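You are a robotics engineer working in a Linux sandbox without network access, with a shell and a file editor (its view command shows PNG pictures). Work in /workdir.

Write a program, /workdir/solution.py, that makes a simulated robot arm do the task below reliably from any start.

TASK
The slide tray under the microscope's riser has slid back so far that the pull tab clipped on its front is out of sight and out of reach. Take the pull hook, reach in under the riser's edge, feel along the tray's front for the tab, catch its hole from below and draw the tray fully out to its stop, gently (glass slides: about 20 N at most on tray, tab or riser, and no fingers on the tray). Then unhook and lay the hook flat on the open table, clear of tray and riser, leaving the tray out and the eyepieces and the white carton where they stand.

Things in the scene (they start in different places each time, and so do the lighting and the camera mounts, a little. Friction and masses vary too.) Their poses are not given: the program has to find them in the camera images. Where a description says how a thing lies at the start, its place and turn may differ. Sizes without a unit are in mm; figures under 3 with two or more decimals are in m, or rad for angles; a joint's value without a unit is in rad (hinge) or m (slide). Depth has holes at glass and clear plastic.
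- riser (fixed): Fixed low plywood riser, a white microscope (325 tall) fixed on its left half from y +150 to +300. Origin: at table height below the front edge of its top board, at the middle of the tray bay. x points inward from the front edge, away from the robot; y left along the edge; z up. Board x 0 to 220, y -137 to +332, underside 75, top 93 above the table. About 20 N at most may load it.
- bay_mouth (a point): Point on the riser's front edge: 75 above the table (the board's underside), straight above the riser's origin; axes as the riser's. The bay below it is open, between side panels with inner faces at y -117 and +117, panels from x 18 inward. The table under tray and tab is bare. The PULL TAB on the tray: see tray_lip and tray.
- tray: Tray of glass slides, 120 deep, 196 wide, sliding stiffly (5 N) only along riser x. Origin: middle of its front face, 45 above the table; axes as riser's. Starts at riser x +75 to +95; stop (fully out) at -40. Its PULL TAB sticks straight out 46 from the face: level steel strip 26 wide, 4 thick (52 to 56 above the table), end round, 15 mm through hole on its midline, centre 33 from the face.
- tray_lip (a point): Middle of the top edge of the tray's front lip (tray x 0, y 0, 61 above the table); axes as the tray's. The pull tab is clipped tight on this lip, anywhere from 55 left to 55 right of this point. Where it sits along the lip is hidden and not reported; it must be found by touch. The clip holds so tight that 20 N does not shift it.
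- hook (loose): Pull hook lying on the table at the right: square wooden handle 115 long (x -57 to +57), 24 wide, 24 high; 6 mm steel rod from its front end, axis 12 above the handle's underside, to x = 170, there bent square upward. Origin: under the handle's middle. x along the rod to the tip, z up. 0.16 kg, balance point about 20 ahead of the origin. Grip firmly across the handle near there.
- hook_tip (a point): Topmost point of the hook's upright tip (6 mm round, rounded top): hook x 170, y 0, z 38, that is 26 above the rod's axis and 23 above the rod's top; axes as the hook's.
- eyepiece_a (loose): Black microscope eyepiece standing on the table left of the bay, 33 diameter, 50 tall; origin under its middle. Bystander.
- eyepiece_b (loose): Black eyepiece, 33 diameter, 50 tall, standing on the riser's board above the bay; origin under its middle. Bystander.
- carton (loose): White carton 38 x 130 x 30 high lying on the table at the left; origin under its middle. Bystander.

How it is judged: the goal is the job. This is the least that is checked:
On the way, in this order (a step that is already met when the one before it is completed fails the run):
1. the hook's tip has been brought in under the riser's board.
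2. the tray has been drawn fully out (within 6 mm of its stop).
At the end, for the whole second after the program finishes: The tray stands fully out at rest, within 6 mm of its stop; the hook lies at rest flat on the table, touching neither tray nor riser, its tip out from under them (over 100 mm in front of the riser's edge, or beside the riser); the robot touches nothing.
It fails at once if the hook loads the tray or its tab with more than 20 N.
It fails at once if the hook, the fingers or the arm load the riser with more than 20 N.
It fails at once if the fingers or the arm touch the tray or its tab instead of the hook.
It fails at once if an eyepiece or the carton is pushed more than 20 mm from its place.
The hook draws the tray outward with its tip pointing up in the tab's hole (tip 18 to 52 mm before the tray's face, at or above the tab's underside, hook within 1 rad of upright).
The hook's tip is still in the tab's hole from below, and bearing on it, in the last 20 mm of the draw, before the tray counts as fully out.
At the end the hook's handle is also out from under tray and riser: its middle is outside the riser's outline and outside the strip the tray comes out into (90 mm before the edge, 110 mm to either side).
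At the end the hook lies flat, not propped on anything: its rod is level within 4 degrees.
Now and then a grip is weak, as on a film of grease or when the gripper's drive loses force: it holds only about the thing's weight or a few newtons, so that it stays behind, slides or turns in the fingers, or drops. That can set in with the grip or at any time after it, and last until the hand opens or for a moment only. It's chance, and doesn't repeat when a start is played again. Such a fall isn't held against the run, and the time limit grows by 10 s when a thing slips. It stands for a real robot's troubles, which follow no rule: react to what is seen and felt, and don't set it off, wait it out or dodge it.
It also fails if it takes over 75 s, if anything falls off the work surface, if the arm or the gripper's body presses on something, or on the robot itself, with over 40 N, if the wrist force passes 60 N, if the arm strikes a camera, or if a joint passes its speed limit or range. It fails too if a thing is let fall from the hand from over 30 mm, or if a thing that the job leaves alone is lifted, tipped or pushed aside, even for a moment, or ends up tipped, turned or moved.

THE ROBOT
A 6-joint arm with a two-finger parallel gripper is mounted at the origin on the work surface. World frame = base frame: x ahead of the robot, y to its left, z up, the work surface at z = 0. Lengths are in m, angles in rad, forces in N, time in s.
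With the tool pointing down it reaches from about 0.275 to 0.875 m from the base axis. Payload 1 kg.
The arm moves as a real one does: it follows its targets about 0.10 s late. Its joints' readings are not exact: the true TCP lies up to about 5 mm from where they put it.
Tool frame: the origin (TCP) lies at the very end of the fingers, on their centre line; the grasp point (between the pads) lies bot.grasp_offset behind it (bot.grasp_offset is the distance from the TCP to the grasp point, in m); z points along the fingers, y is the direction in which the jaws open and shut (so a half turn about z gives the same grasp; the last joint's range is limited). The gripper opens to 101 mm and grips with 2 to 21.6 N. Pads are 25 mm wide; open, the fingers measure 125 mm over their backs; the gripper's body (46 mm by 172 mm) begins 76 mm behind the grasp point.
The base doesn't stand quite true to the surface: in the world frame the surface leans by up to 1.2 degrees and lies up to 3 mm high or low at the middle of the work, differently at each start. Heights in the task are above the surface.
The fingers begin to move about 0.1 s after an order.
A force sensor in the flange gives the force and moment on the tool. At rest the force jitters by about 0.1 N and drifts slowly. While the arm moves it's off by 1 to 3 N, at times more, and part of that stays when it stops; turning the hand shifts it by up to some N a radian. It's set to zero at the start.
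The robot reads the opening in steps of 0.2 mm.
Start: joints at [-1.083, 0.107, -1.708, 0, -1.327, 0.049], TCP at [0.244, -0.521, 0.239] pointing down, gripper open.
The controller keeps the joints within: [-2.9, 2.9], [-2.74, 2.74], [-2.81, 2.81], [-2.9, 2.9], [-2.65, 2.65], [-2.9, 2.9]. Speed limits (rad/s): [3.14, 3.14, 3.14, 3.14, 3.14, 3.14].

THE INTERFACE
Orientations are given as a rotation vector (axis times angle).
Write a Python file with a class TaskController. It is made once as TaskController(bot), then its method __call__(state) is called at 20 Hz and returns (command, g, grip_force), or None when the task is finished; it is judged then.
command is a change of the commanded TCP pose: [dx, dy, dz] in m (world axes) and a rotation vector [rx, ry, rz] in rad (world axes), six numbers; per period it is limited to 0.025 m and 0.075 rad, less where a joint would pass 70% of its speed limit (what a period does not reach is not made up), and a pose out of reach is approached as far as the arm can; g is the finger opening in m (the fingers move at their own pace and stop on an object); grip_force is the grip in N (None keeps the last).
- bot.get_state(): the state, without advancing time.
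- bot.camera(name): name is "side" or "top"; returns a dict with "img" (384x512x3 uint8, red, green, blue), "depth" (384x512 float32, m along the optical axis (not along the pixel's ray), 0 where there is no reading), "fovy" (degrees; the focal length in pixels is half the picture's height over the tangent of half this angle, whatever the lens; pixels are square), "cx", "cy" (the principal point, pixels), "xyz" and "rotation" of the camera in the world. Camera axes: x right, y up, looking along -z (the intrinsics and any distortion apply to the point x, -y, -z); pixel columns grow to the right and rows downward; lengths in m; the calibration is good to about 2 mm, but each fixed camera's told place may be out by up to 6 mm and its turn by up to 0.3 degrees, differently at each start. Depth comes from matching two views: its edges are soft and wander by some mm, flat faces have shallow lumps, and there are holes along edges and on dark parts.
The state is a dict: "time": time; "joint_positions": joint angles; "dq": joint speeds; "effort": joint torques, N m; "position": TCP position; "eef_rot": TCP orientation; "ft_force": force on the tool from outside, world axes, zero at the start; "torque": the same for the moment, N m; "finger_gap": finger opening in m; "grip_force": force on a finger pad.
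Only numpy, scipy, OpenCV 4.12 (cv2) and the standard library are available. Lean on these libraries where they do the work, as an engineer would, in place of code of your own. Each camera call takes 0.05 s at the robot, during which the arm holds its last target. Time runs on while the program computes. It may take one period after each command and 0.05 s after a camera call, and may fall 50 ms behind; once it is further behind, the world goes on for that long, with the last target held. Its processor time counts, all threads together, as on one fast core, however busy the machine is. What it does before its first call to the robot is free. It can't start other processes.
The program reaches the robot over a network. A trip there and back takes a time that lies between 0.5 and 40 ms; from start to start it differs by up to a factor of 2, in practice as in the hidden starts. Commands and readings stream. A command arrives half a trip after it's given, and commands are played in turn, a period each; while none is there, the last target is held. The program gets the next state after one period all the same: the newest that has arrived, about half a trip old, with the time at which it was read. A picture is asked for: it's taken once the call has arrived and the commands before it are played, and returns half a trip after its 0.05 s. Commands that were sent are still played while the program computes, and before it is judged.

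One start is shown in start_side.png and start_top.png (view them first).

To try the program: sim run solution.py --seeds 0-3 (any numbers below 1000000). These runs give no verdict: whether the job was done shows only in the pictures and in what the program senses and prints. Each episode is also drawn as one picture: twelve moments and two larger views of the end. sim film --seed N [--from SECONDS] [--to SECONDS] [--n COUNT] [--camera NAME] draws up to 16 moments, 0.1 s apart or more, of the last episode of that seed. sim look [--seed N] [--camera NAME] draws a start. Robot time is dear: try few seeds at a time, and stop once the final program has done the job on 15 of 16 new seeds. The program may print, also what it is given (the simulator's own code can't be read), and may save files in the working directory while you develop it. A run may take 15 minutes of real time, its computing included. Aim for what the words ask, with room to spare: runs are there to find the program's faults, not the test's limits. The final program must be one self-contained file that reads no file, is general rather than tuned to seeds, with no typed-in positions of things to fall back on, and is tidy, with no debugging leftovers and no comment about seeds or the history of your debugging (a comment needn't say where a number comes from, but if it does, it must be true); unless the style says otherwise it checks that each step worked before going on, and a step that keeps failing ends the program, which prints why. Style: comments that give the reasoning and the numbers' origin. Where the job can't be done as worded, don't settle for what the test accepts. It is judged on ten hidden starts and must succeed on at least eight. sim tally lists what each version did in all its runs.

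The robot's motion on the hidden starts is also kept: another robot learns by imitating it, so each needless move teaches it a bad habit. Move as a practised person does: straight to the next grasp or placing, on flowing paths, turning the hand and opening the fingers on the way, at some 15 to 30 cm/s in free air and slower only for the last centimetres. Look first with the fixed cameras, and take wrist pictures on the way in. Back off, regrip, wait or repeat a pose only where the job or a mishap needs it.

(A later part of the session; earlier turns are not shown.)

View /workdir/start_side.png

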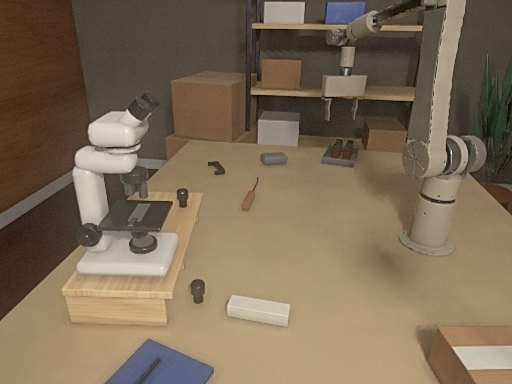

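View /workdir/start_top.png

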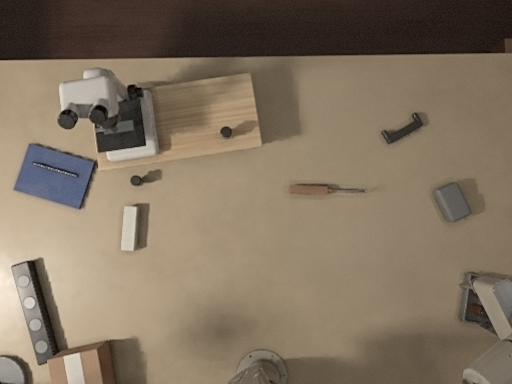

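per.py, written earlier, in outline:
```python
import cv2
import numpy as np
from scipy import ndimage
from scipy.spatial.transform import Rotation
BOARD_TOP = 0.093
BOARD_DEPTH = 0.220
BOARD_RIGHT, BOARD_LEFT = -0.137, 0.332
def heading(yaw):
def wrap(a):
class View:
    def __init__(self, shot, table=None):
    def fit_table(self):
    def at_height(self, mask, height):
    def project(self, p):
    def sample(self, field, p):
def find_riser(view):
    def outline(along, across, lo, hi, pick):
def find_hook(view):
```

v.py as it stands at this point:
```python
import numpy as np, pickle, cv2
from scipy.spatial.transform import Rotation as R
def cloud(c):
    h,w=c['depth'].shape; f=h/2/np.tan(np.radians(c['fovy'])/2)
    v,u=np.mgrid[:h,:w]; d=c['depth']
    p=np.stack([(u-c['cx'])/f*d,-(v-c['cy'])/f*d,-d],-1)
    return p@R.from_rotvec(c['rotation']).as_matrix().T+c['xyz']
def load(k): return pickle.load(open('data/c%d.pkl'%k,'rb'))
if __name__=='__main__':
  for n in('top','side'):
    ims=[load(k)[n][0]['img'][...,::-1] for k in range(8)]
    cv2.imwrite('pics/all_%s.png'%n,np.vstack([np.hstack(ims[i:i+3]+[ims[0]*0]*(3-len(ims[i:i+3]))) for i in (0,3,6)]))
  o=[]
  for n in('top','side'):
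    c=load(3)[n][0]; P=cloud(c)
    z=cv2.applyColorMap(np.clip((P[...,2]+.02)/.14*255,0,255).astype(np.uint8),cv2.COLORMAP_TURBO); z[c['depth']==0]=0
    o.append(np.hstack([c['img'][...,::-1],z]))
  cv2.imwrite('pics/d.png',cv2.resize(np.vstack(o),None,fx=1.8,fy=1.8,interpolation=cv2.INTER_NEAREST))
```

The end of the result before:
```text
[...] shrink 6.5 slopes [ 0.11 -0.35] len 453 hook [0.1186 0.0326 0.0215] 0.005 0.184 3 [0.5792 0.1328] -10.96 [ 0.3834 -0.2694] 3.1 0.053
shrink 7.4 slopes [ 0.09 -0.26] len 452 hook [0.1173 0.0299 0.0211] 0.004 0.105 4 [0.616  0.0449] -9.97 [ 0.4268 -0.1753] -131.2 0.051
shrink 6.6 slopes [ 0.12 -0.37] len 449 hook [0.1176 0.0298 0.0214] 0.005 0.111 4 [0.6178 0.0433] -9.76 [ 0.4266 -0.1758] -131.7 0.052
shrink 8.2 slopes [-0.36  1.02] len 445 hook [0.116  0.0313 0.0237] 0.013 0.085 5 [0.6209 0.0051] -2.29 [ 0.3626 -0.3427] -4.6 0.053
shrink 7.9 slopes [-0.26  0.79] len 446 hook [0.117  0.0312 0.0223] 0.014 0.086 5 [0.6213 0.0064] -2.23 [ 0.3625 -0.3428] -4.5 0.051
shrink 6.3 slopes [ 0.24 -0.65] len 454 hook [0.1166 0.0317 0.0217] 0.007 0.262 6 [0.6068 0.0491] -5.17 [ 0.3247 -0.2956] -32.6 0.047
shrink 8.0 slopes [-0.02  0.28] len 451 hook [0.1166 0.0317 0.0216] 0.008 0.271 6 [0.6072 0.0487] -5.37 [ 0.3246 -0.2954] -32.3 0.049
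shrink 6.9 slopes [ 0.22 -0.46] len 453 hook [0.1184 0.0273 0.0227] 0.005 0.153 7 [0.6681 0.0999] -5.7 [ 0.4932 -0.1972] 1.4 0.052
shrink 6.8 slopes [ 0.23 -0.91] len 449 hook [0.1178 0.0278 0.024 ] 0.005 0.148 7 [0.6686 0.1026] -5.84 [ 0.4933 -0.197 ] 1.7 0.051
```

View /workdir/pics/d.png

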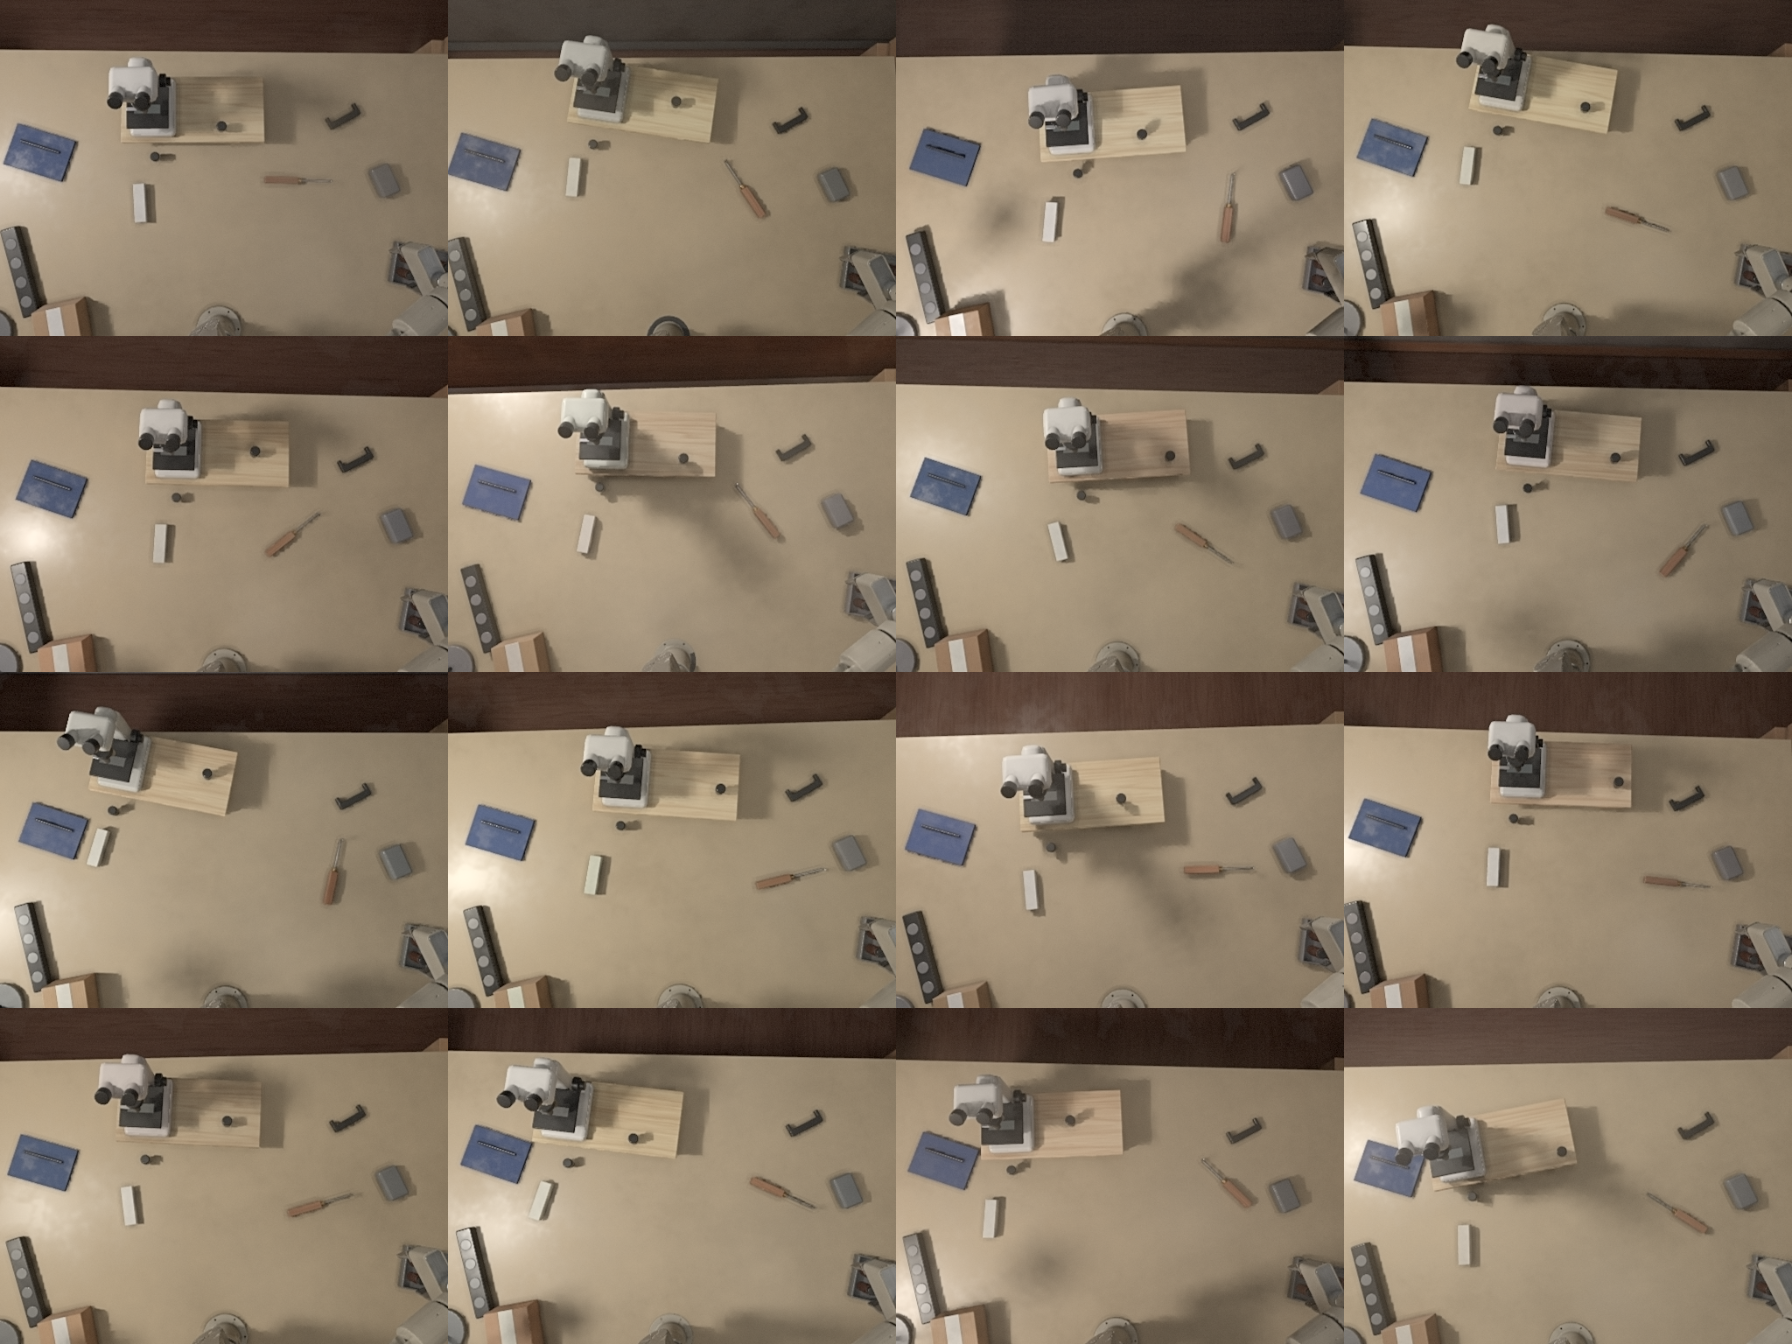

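```bash
cd /workdir; mkdir -p logs; sed '/^if __name__/,$d' per.py > exp.py; cat >> exp.py <<'E'
import pickle
DOWN=np.diag([1.,-1,-1])
def ease(t):
    t=np.clip(t,0,1); return t**3*(10-15*t+6*t*t)
class TaskController:
    def __init__(s,bot):
        s.bot=bot; s.gen=s.job(); s.log=[]; s.tag=''; s.gap=.1; s.pics=[]; s.cmd=None
    def world(s,p):
        return s.T@p[:3], s.T@Rotation.from_euler('ZY',p[3:]).as_matrix()@DOWN
    def __call__(s,st):
        s.st=st
        try: next(s.gen)
        except StopIteration:
            pickle.dump((s.log,s.pics,s.o,s.yaw,s.T),open('/workdir/logs/e_%d.pkl'%(s.o[0]*1e4),'wb')); print('log',int(s.o[0]*1e4)); return None
        p,Rm=s.world(s.pose)
        d=np.r_[p-s.cmd[0],Rotation.from_matrix(Rm@s.cmd[1].T).as_rotvec()]
        s.cmd=(p,Rm)
        s.log.append((s.tag,s.pose.copy(),s.meas(),st))
        return d,s.gap,21.6
    def meas(s):
        Rm=s.T.T@Rotation.from_rotvec(s.st['eef_rot']).as_matrix()@DOWN
        return np.r_[s.T.T@s.st['position'],Rotation.from_matrix(Rm).as_euler('ZYX')]
    def go(s,tag,q,T):
        s.tag=tag; a=s.pose.copy(); n=int(T*20)
        for i in range(1,n+1):
            s.pose=a+(np.array(q)-a)*ease(i/n); yield
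    def wait(s,T):
        s.tag='wait'
        for i in range(int(T*20)): yield
    def probe(s,tag,d,v,L,th):
        s.tag=tag; d=np.array(d); a=s.pose.copy(); f=[]
        for i in range(int(L/v*20)):
            s.pose=s.pose+np.r_[d*v/20,0,0]; yield
            f.append(-(s.T.T@s.st['ft_force'])@d)
            if i>8 and f[-1]-np.median(f[-10:-3])>th: return True
    def snap(s):
        s.pics.append((s.st,s.bot.camera('top'),s.bot.camera('side')))
    def job(s):
        sh=s.bot.camera('top'); a=View(sh); b=View(s.bot.camera('side'))
        pl=(a.plane+b.plane)/2
        s.T=Rotation.from_rotvec([pl[1],-pl[0],0]).as_matrix()
        v=View(sh,s.T); s.o,s.yaw=find_riser(v); h,hy=find_hook(v)
        z=(s.T.T@[.5,0,(pl@[.5,0,1])*.4])[2]
        s.cmd=(s.st['position'],Rotation.from_rotvec(s.st['eef_rot']).as_matrix())
        s.pose=s.meas()[:5]
        g=h+.018*heading(hy); s.gap=.06
        yield from s.go('app',[*g,z+.05,hy,0],2.5)
        yield from s.go('app2',[*g,z+.016,hy,0],.6)
        yield from s.wait(.5)
        yield from s.probe('down',[0,0,-1],.015,.035,3)
        yield from s.wait(.3)
        z0=s.pose[2]+.004
        yield from s.go('up',[*g,z0,hy,0],.2)
        s.gap=0
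        yield from s.wait(1.2)
        s.snap()
        yield from s.go('lift',[*g,z0+.026,hy,0],.5)
        yield from s.wait(.5)
        ex,ey=heading(s.yaw),heading(s.yaw+np.pi/2)
        at=lambda x,y,hh:[*(s.o+(x-.15)*ex+y*ey),z0+hh,s.yaw,0]
        yield from s.go('carry',at(-.03,-.086,.026),2)
        yield from s.wait(.5)
        s.snap()
        yield from s.go('in',at(.05,-.086,.026),.8)
        yield from s.probe('face',[*ex,0],.02,.06,2.5)
        yield from s.wait(.5)
        s.snap()
        xf=(s.meas()[:2]-s.o)@ex+.15
        yield from s.go('back',at(xf-.022,-.086,.026),.5)
        yield from s.probe('sweep',[*ey,0],.03,.15,1.5)
        yield from s.wait(.5)
        yt=(s.meas()[:2]-s.o)@ey
        print(xf,yt)
        yield from s.go('back',at(xf-.03,yt-.01,.026),.5)
        yield from s.go('low',at(xf-.03,yt-.01,.006),.5)
        yield from s.go('under',at(xf-.03,yt+.012,.006),.5)
        yield from s.wait(.3)
        yield from s.probe('rise',[0,0,1],.02,.022,1.5)
        yield from s.wait(.3)
        s.snap()
        yield from s.probe('take',[*-ex,0],.02,.03,30)
        yield from s.probe('draw',[*-ex,0],.05,xf-.03+.02,30)
        yield from s.probe('stop',[*-ex,0],.015,.05,4)
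        yield from s.wait(.4)
        s.snap()
E
sim run exp.py --seeds 0,7 || sim run exp.py --seeds 0-0
```

```text
seed 0: ran (29.72 s, 0.21 s of it while the program computed)
  peaks (forces smoothed over 0.04 s; joint_speed as a share of its limit): {'wrist_N': 11.84, 'joint_speed': 0.34}
  printed:
    shrink 5.8 slopes [ 0.13 -0.41] len 452 hook [0.1189 0.0323 0.0223] 0.005 0.189 0.07647837771395379 0.03191863219895744
    log 5775
seed 7: ran (30.92 s, 0.17 s of it while the program computed)
  peaks (forces smoothed over 0.04 s; joint_speed as a share of its limit): {'wrist_N': 16.95, 'joint_speed': 0.19}
  printed:
    shrink 6.9 slopes [ 0.22 -0.61] len 453 hook [0.1184 0.0273 0.0227] 0.005 0.154 0.08716080864786058 0.03534768050997346
    log 6690
seed 0 drawn, picture: /workdir/pics/film_10_0.png
seed 7 drawn, picture: /workdir/pics/film_10_7.png
2 run
```

View /workdir/pics/film_10_0.png

```bash
cd /workdir; cat > pl.py <<'E'
import numpy as np, cv2
def plot(t,panels,tags,fn,W=1900,H=210):
    img=np.full((H*len(panels)+20,W,3),255,np.uint8); X=lambda x:(60+(np.asarray(x)-t[0])/(t[-1]-t[0])*(W-70)).astype(int)
    cols=[(0,0,220),(0,150,0),(220,0,0),(0,0,0),(200,0,200)]
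    for i in range(len(t)):
        if i==0 or tags[i]!=tags[i-1]:
            cv2.line(img,(int(X(t[i])),0),(int(X(t[i])),img.shape[0]),(200,200,200)); cv2.putText(img,tags[i],(int(X(t[i])),12+12*(i%3)),0,.4,(0,0,0))
    for s in range(int(t[0])+1,int(t[-1])+1): cv2.putText(img,str(s),(int(X(s))-4,img.shape[0]-4),0,.4,(0,0,0))
    for k,(name,y,*lim) in enumerate(panels):
        y=np.array(y).reshape(len(t),-1); lo,hi=lim if lim else (y.min(),y.max()+1e-9)
        Y=lambda v:(k*H+H-5-(np.clip(v,lo,hi)-lo)/(hi-lo)*(H-10)).astype(int)
        for g in np.linspace(lo,hi,5): cv2.line(img,(60,int(Y(g))),(W,int(Y(g))),(225,225,225)); cv2.putText(img,'%.3g'%g,(2,int(Y(g))+3),0,.35,(0,0,0))
        cv2.putText(img,name,(70,k*H+50),0,.5,(0,0,0))
        for j in range(y.shape[1]): cv2.polylines(img,[np.c_[X(t),Y(y[:,j])].astype(np.int32)],False,cols[j],1,cv2.LINE_AA)
    cv2.imwrite(fn,img)
E
cat > a1.py <<'E'
import sys,pickle
from pl import *
from scipy.spatial.transform import Rotation as R
for n in sys.argv[1:]:
    log,pics,o,yaw,T=pickle.load(open('logs/e_%s.pkl'%n,'rb'))
    Rr=T@R.from_euler('z',yaw).as_matrix(); Rz=R.from_euler('z',yaw).as_matrix()
    t=np.array([l[3]['time'] for l in log]); c=np.array([l[1] for l in log]); m=np.array([l[2] for l in log])
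    F=np.array([l[3]['ft_force'] for l in log])@Rr; M=np.array([l[3]['torque'] for l in log])@Rr
    cd=np.vstack([c[:1]]*3+[c[:-3]])
    plot(t,[('pos err mm',(m[:,:3]-cd[:,:3])@Rz*1e3,-10,10),('ang err deg',np.degrees(np.c_[m[:,3:5]-cd[:,3:5],m[:,5]]),-2,2),('F',F,-8,12),('M',M,-1,1),('gap',[l[3]['finger_gap']*1e3 for l in log],20,28),('grip',[l[3]['grip_force'] for l in log]),('vel',np.gradient(m[:,:3]@Rz,t,axis=0),-.06,.06)],[l[0] for l in log],'pics/p%s.png'%n)
E
python3 a1.py 5775 6690
```

View /workdir/pics/p5775.png

View /workdir/pics/p6690.png

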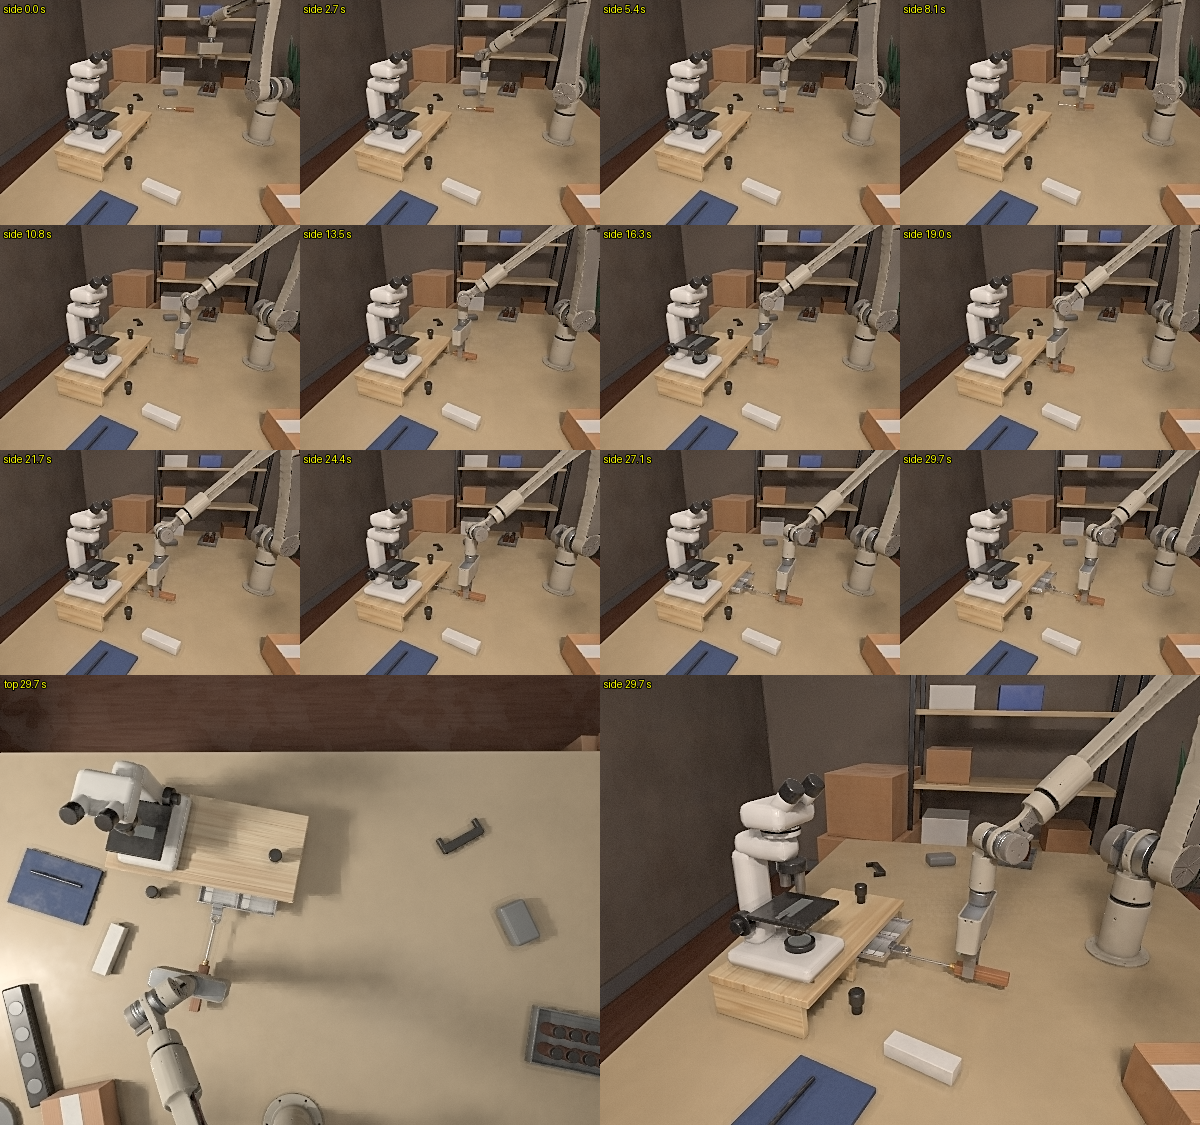

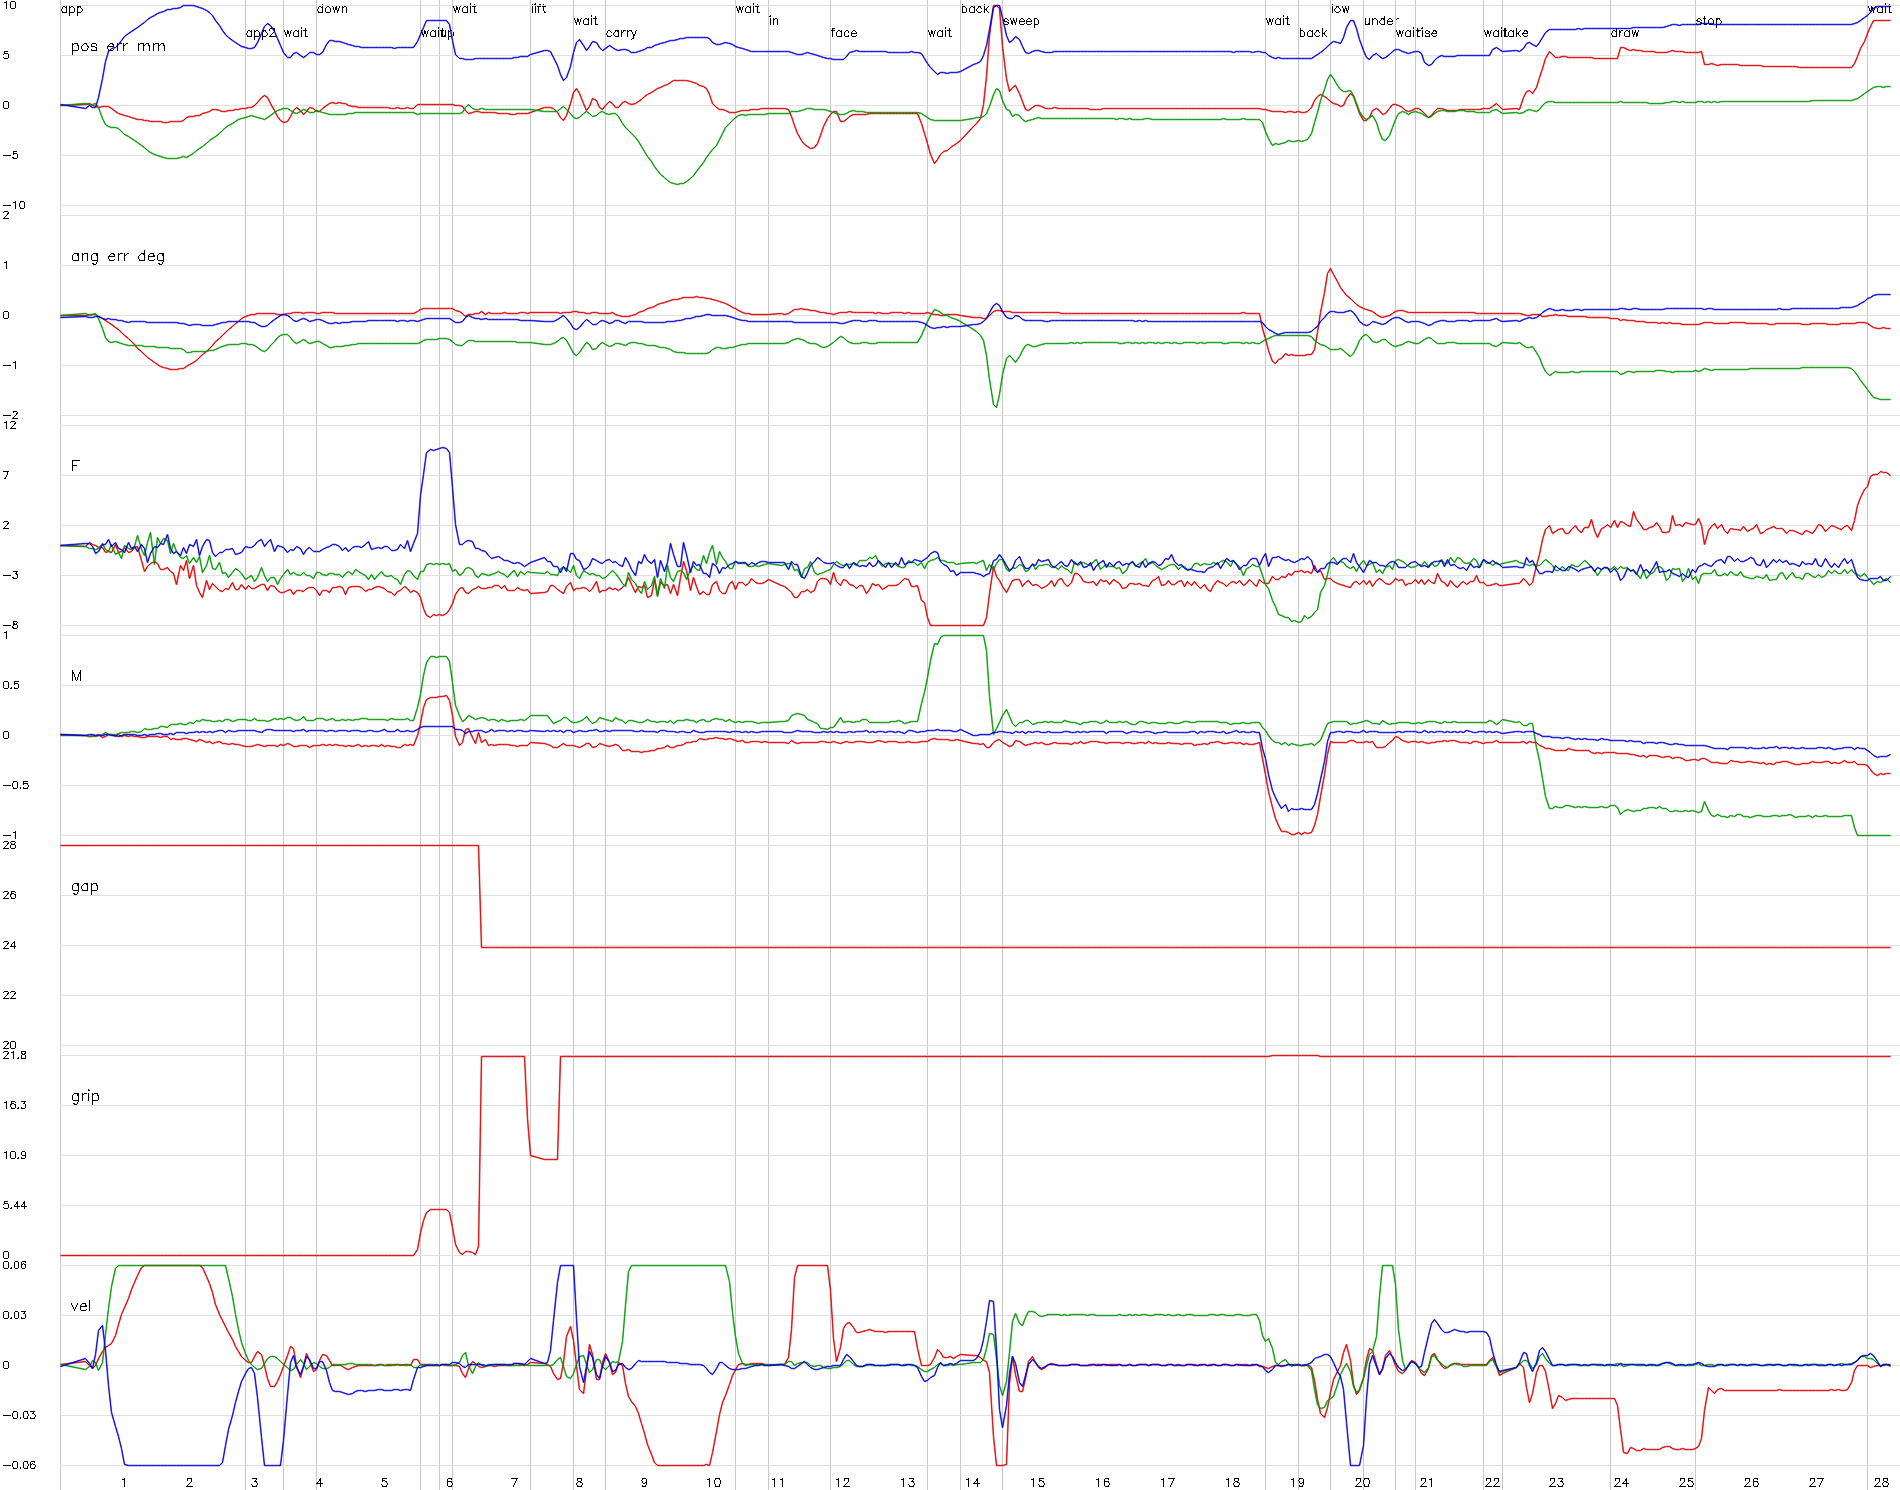

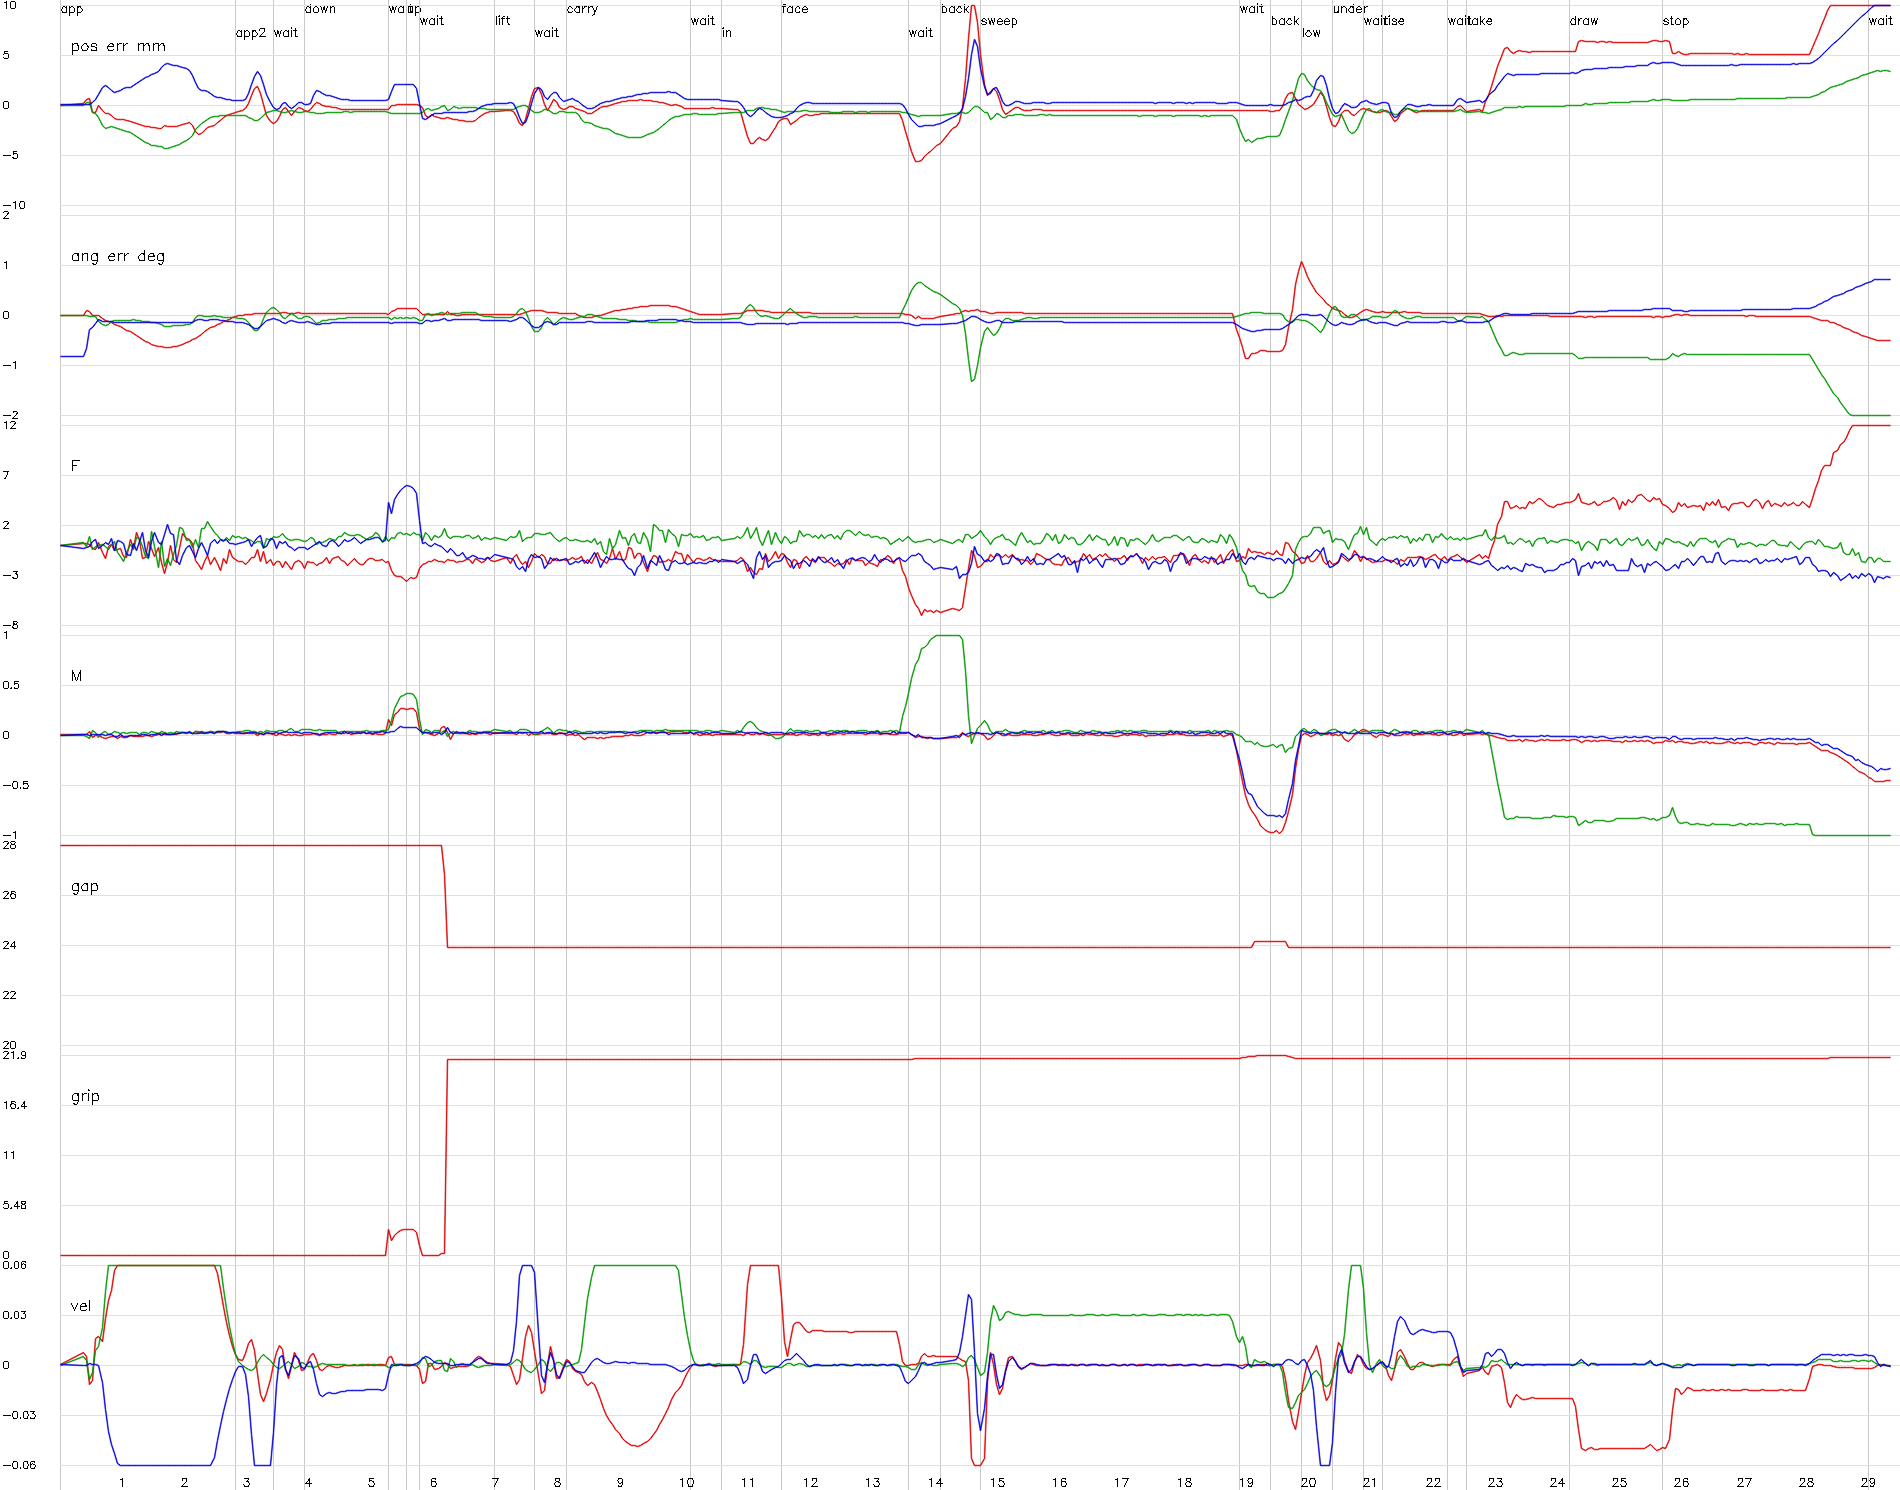

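```bash
cd /workdir; cat > a2.py <<'E'
import pickle
from per import *
rows=[]
for n in ('5775','6690'):
    log,pics,o,yaw,T=pickle.load(open('logs/e_%s.pkl'%n,'rb'))
    for cam in (1,2):
        r1=[];r2=[]
        for p in pics[1:]:
            v=View(p[cam],T); c=T.T@p[0]['position']+np.r_[.06*heading(yaw),0]
            u,w=v.project(c).astype(int); sl=np.s_[w-40:w+40,u-60:u+60] if cam==2 else np.s_[w-60:w+60,u-60:u+60]
            r1.append(p[cam]['img'][sl][...,::-1])
            if cam==2: r2.append(cv2.applyColorMap(np.clip(v.red[sl]/.2*255,0,255).astype(np.uint8),cv2.COLORMAP_TURBO))
            elif n=='5775': r2.append(cv2.applyColorMap(np.clip(v.height[sl]/.11*255,0,255).astype(np.uint8),cv2.COLORMAP_TURBO))
        rows.append(np.hstack(r1))
        if r2: rows.append(np.hstack(r2))
cv2.imwrite('pics/d.png',cv2.resize(np.vstack(rows),None,fx=3,fy=3,interpolation=cv2.INTER_NEAREST))
E
python3 a2.py
```

View /workdir/pics/d.png

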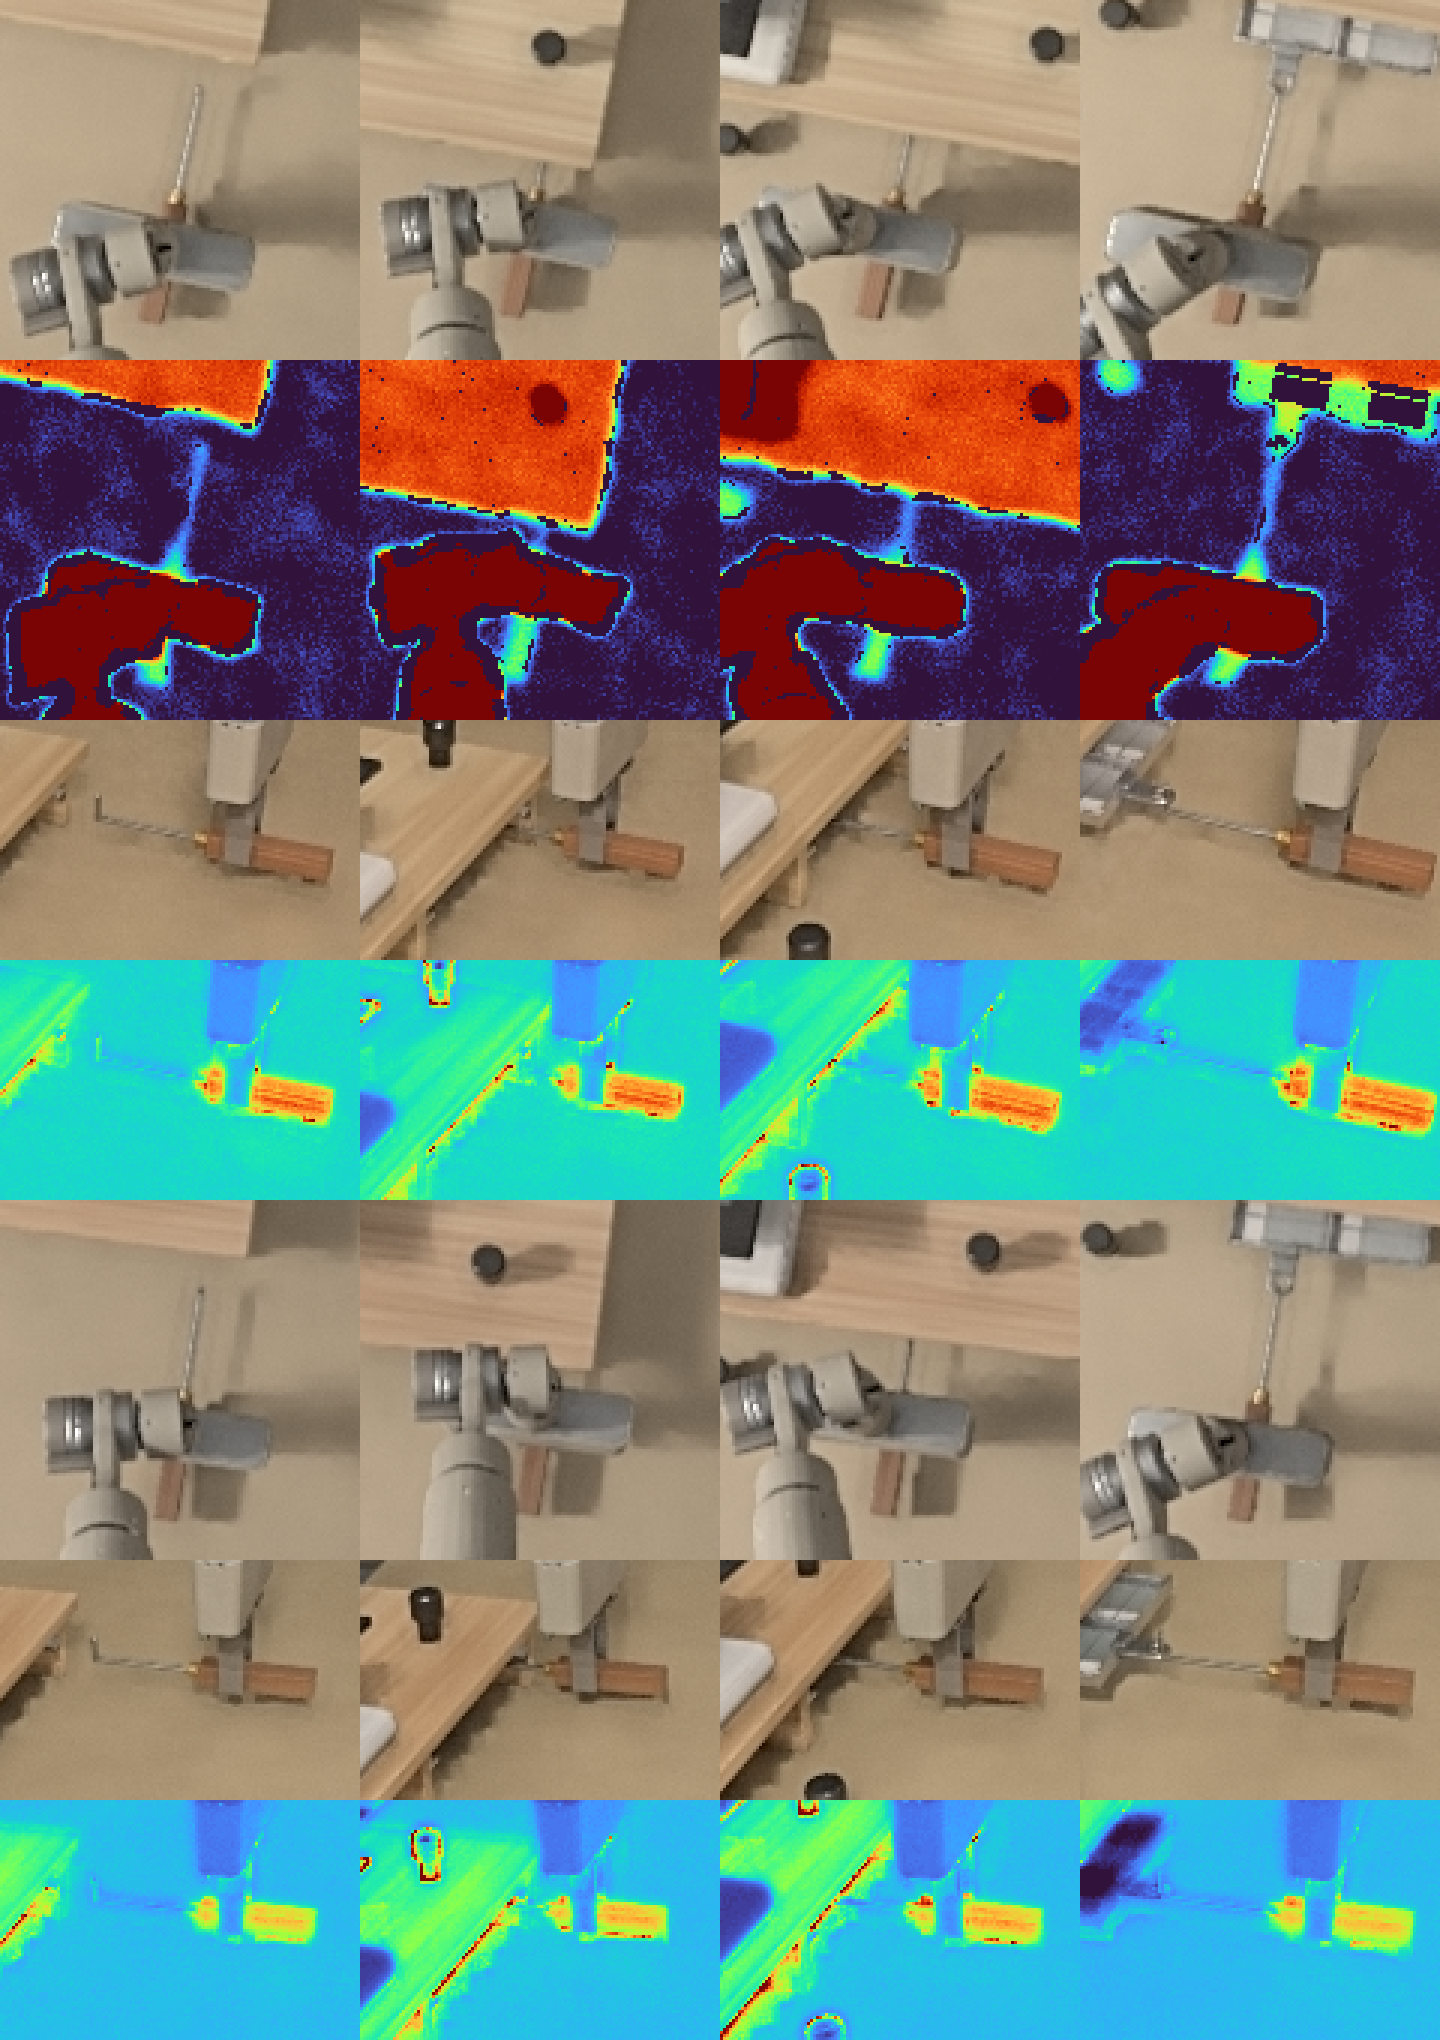

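```bash
cd /workdir; cat > cap2.py <<'E'
import numpy as np
class TaskController:
    def __init__(s,bot): s.bot=bot; s.n=0
    def __call__(s,st):
        print(round(st['time'],2),st['position'].round(4),st['eef_rot'].round(4))
        s.n+=1
        if s.n==2: s.bot.camera('top'); s.bot.camera('side')
        if s.n>10: return None
        return np.zeros(6),.1,None
E
sim run cap2.py --seeds 4-4 | grep -v picture
python3 - <<'E'
from per import *
from v import load
import pickle
for k in range(8):
    d=load(k); v=View(d['top'][0]); o,yaw=find_riser(v); print()
    for n in('top','side'):
        v=View(d[n][0]); x=(v.points[...,:2]-o)@heading(yaw); y=(v.points[...,:2]-o)@heading(yaw+np.pi/2)
        out=[]
        for lo,hi in((.11,.2),(.2,.3),(.3,.36),(.36,.45)):
            m=v.valid&(v.height>lo)&(v.height<hi)&(abs(y-.22)<.12)&(abs(x)<.2)
            out.append((int(np.percentile(x[m],1)*1e3),int(np.percentile(y[m],1)*1e3)))
        print(n,out)
log,pics,o,yaw,T=pickle.load(open('logs/e_6690.pkl','rb'))
p=pics[3]; v=View(p[1],T); q=v.points-T.T@p[0]['position']; q1=p[0]['joint_positions'][0]
x=q[...,:2]@heading(q1); y=q[...,:2]@heading(q1+np.pi/2)
m=v.valid&(v.height>.2)&(abs(x+.02)<.07)&(abs(y)<.16)
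print('wrist',[np.percentile(a[m],[1,99]).round(3) for a in (x,y,v.height)])
E
```

```text
seed 4: ran (1.97 s)
  peaks (forces smoothed over 0.04 s; joint_speed as a share of its limit): {'wrist_N': 0.51, 'joint_speed': 0.01}
  printed:
    0.0 [ 0.2418 -0.5144  0.2254] [-2.6393  1.6784  0.0301]
    0.03 [ 0.2417 -0.5141  0.2248] [-2.6387  1.678   0.0316]
    0.24 [ 0.2418 -0.5143  0.2252] [-2.6391  1.6781  0.0306]
    0.29 [ 0.2416 -0.514   0.2247] [-2.6384  1.6779  0.0321]
    0.34 [ 0.2416 -0.5142  0.2249] [-2.6387  1.6781  0.0315]
    0.39 [ 0.2418 -0.5145  0.2256] [-2.6395  1.6783  0.0297]
    0.44 [ 0.2418 -0.5145  0.2256] [-2.6395  1.6783  0.0297]
    0.49 [ 0.2417 -0.5142  0.225 ] [-2.6388  1.678   0.0313]
    0.54 [ 0.2416 -0.5141  0.2247] [-2.6385  1.678   0.0319]
    0.59 [ 0.2417 -0.5143  0.2252] [-2.639   1.6781  0.0307]
    0.64 [ 0.2418 -0.5145  0.2256] [-2.6395  1.6784  0.0297]
1 run
shrink 7.0 slopes [-0.29  1.01] len 458 
top [(17, 155), (33, 165), (62, 174), (42, 169)]
side [(19, 141), (33, 158), (77, 196), (41, 174)]
shrink 8.7 slopes [-0.14  0.58] len 453 
top [(18, 154), (29, 166), (48, 175), (30, 167)]
side [(19, 151), (29, 161), (64, 211), (28, 166)]
shrink 5.7 slopes [-0.16  0.5 ] len 453 
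top [(16, 151), (25, 161), (47, 171), (33, 165)]
side [(16, 142), (29, 170), (61, 196), (33, 156)]
shrink 5.8 slopes [ 0.13 -0.41] len 452 
top [(22, 151), (30, 168), (56, 180), (39, 164)]
side [(12, 142), (24, 159), (63, 199), (31, 171)]
shrink 7.4 slopes [ 0.09 -0.26] len 452 
top [(20, 151), (33, 167), (62, 179), (43, 169)]
side [(22, 150), (35, 167), (68, 201), (42, 186)]
shrink 8.2 slopes [-0.36  1.02] len 445 
top [(22, 150), (32, 169), (60, 180), (43, 174)]
side [(24, 159), (36, 170), (73, 211), (45, 172)]
shrink 6.3 slopes [ 0.24 -0.65] len 454 
top [(20, 152), (34, 167), (59, 173), (37, 166)]
side [(19, 148), (30, 165), (66, 193), (35, 159)]
shrink 6.9 slopes [ 0.22 -0.46] len 453 
top [(22, 155), (31, 166), (60, 177), (35, 166)]
side [(22, 152), (31, 177), (69, 205), (34, 175)]
wrist [array([-0.089,  0.028]), array([-0.02 ,  0.085]), array([0.203, 0.433])]
```

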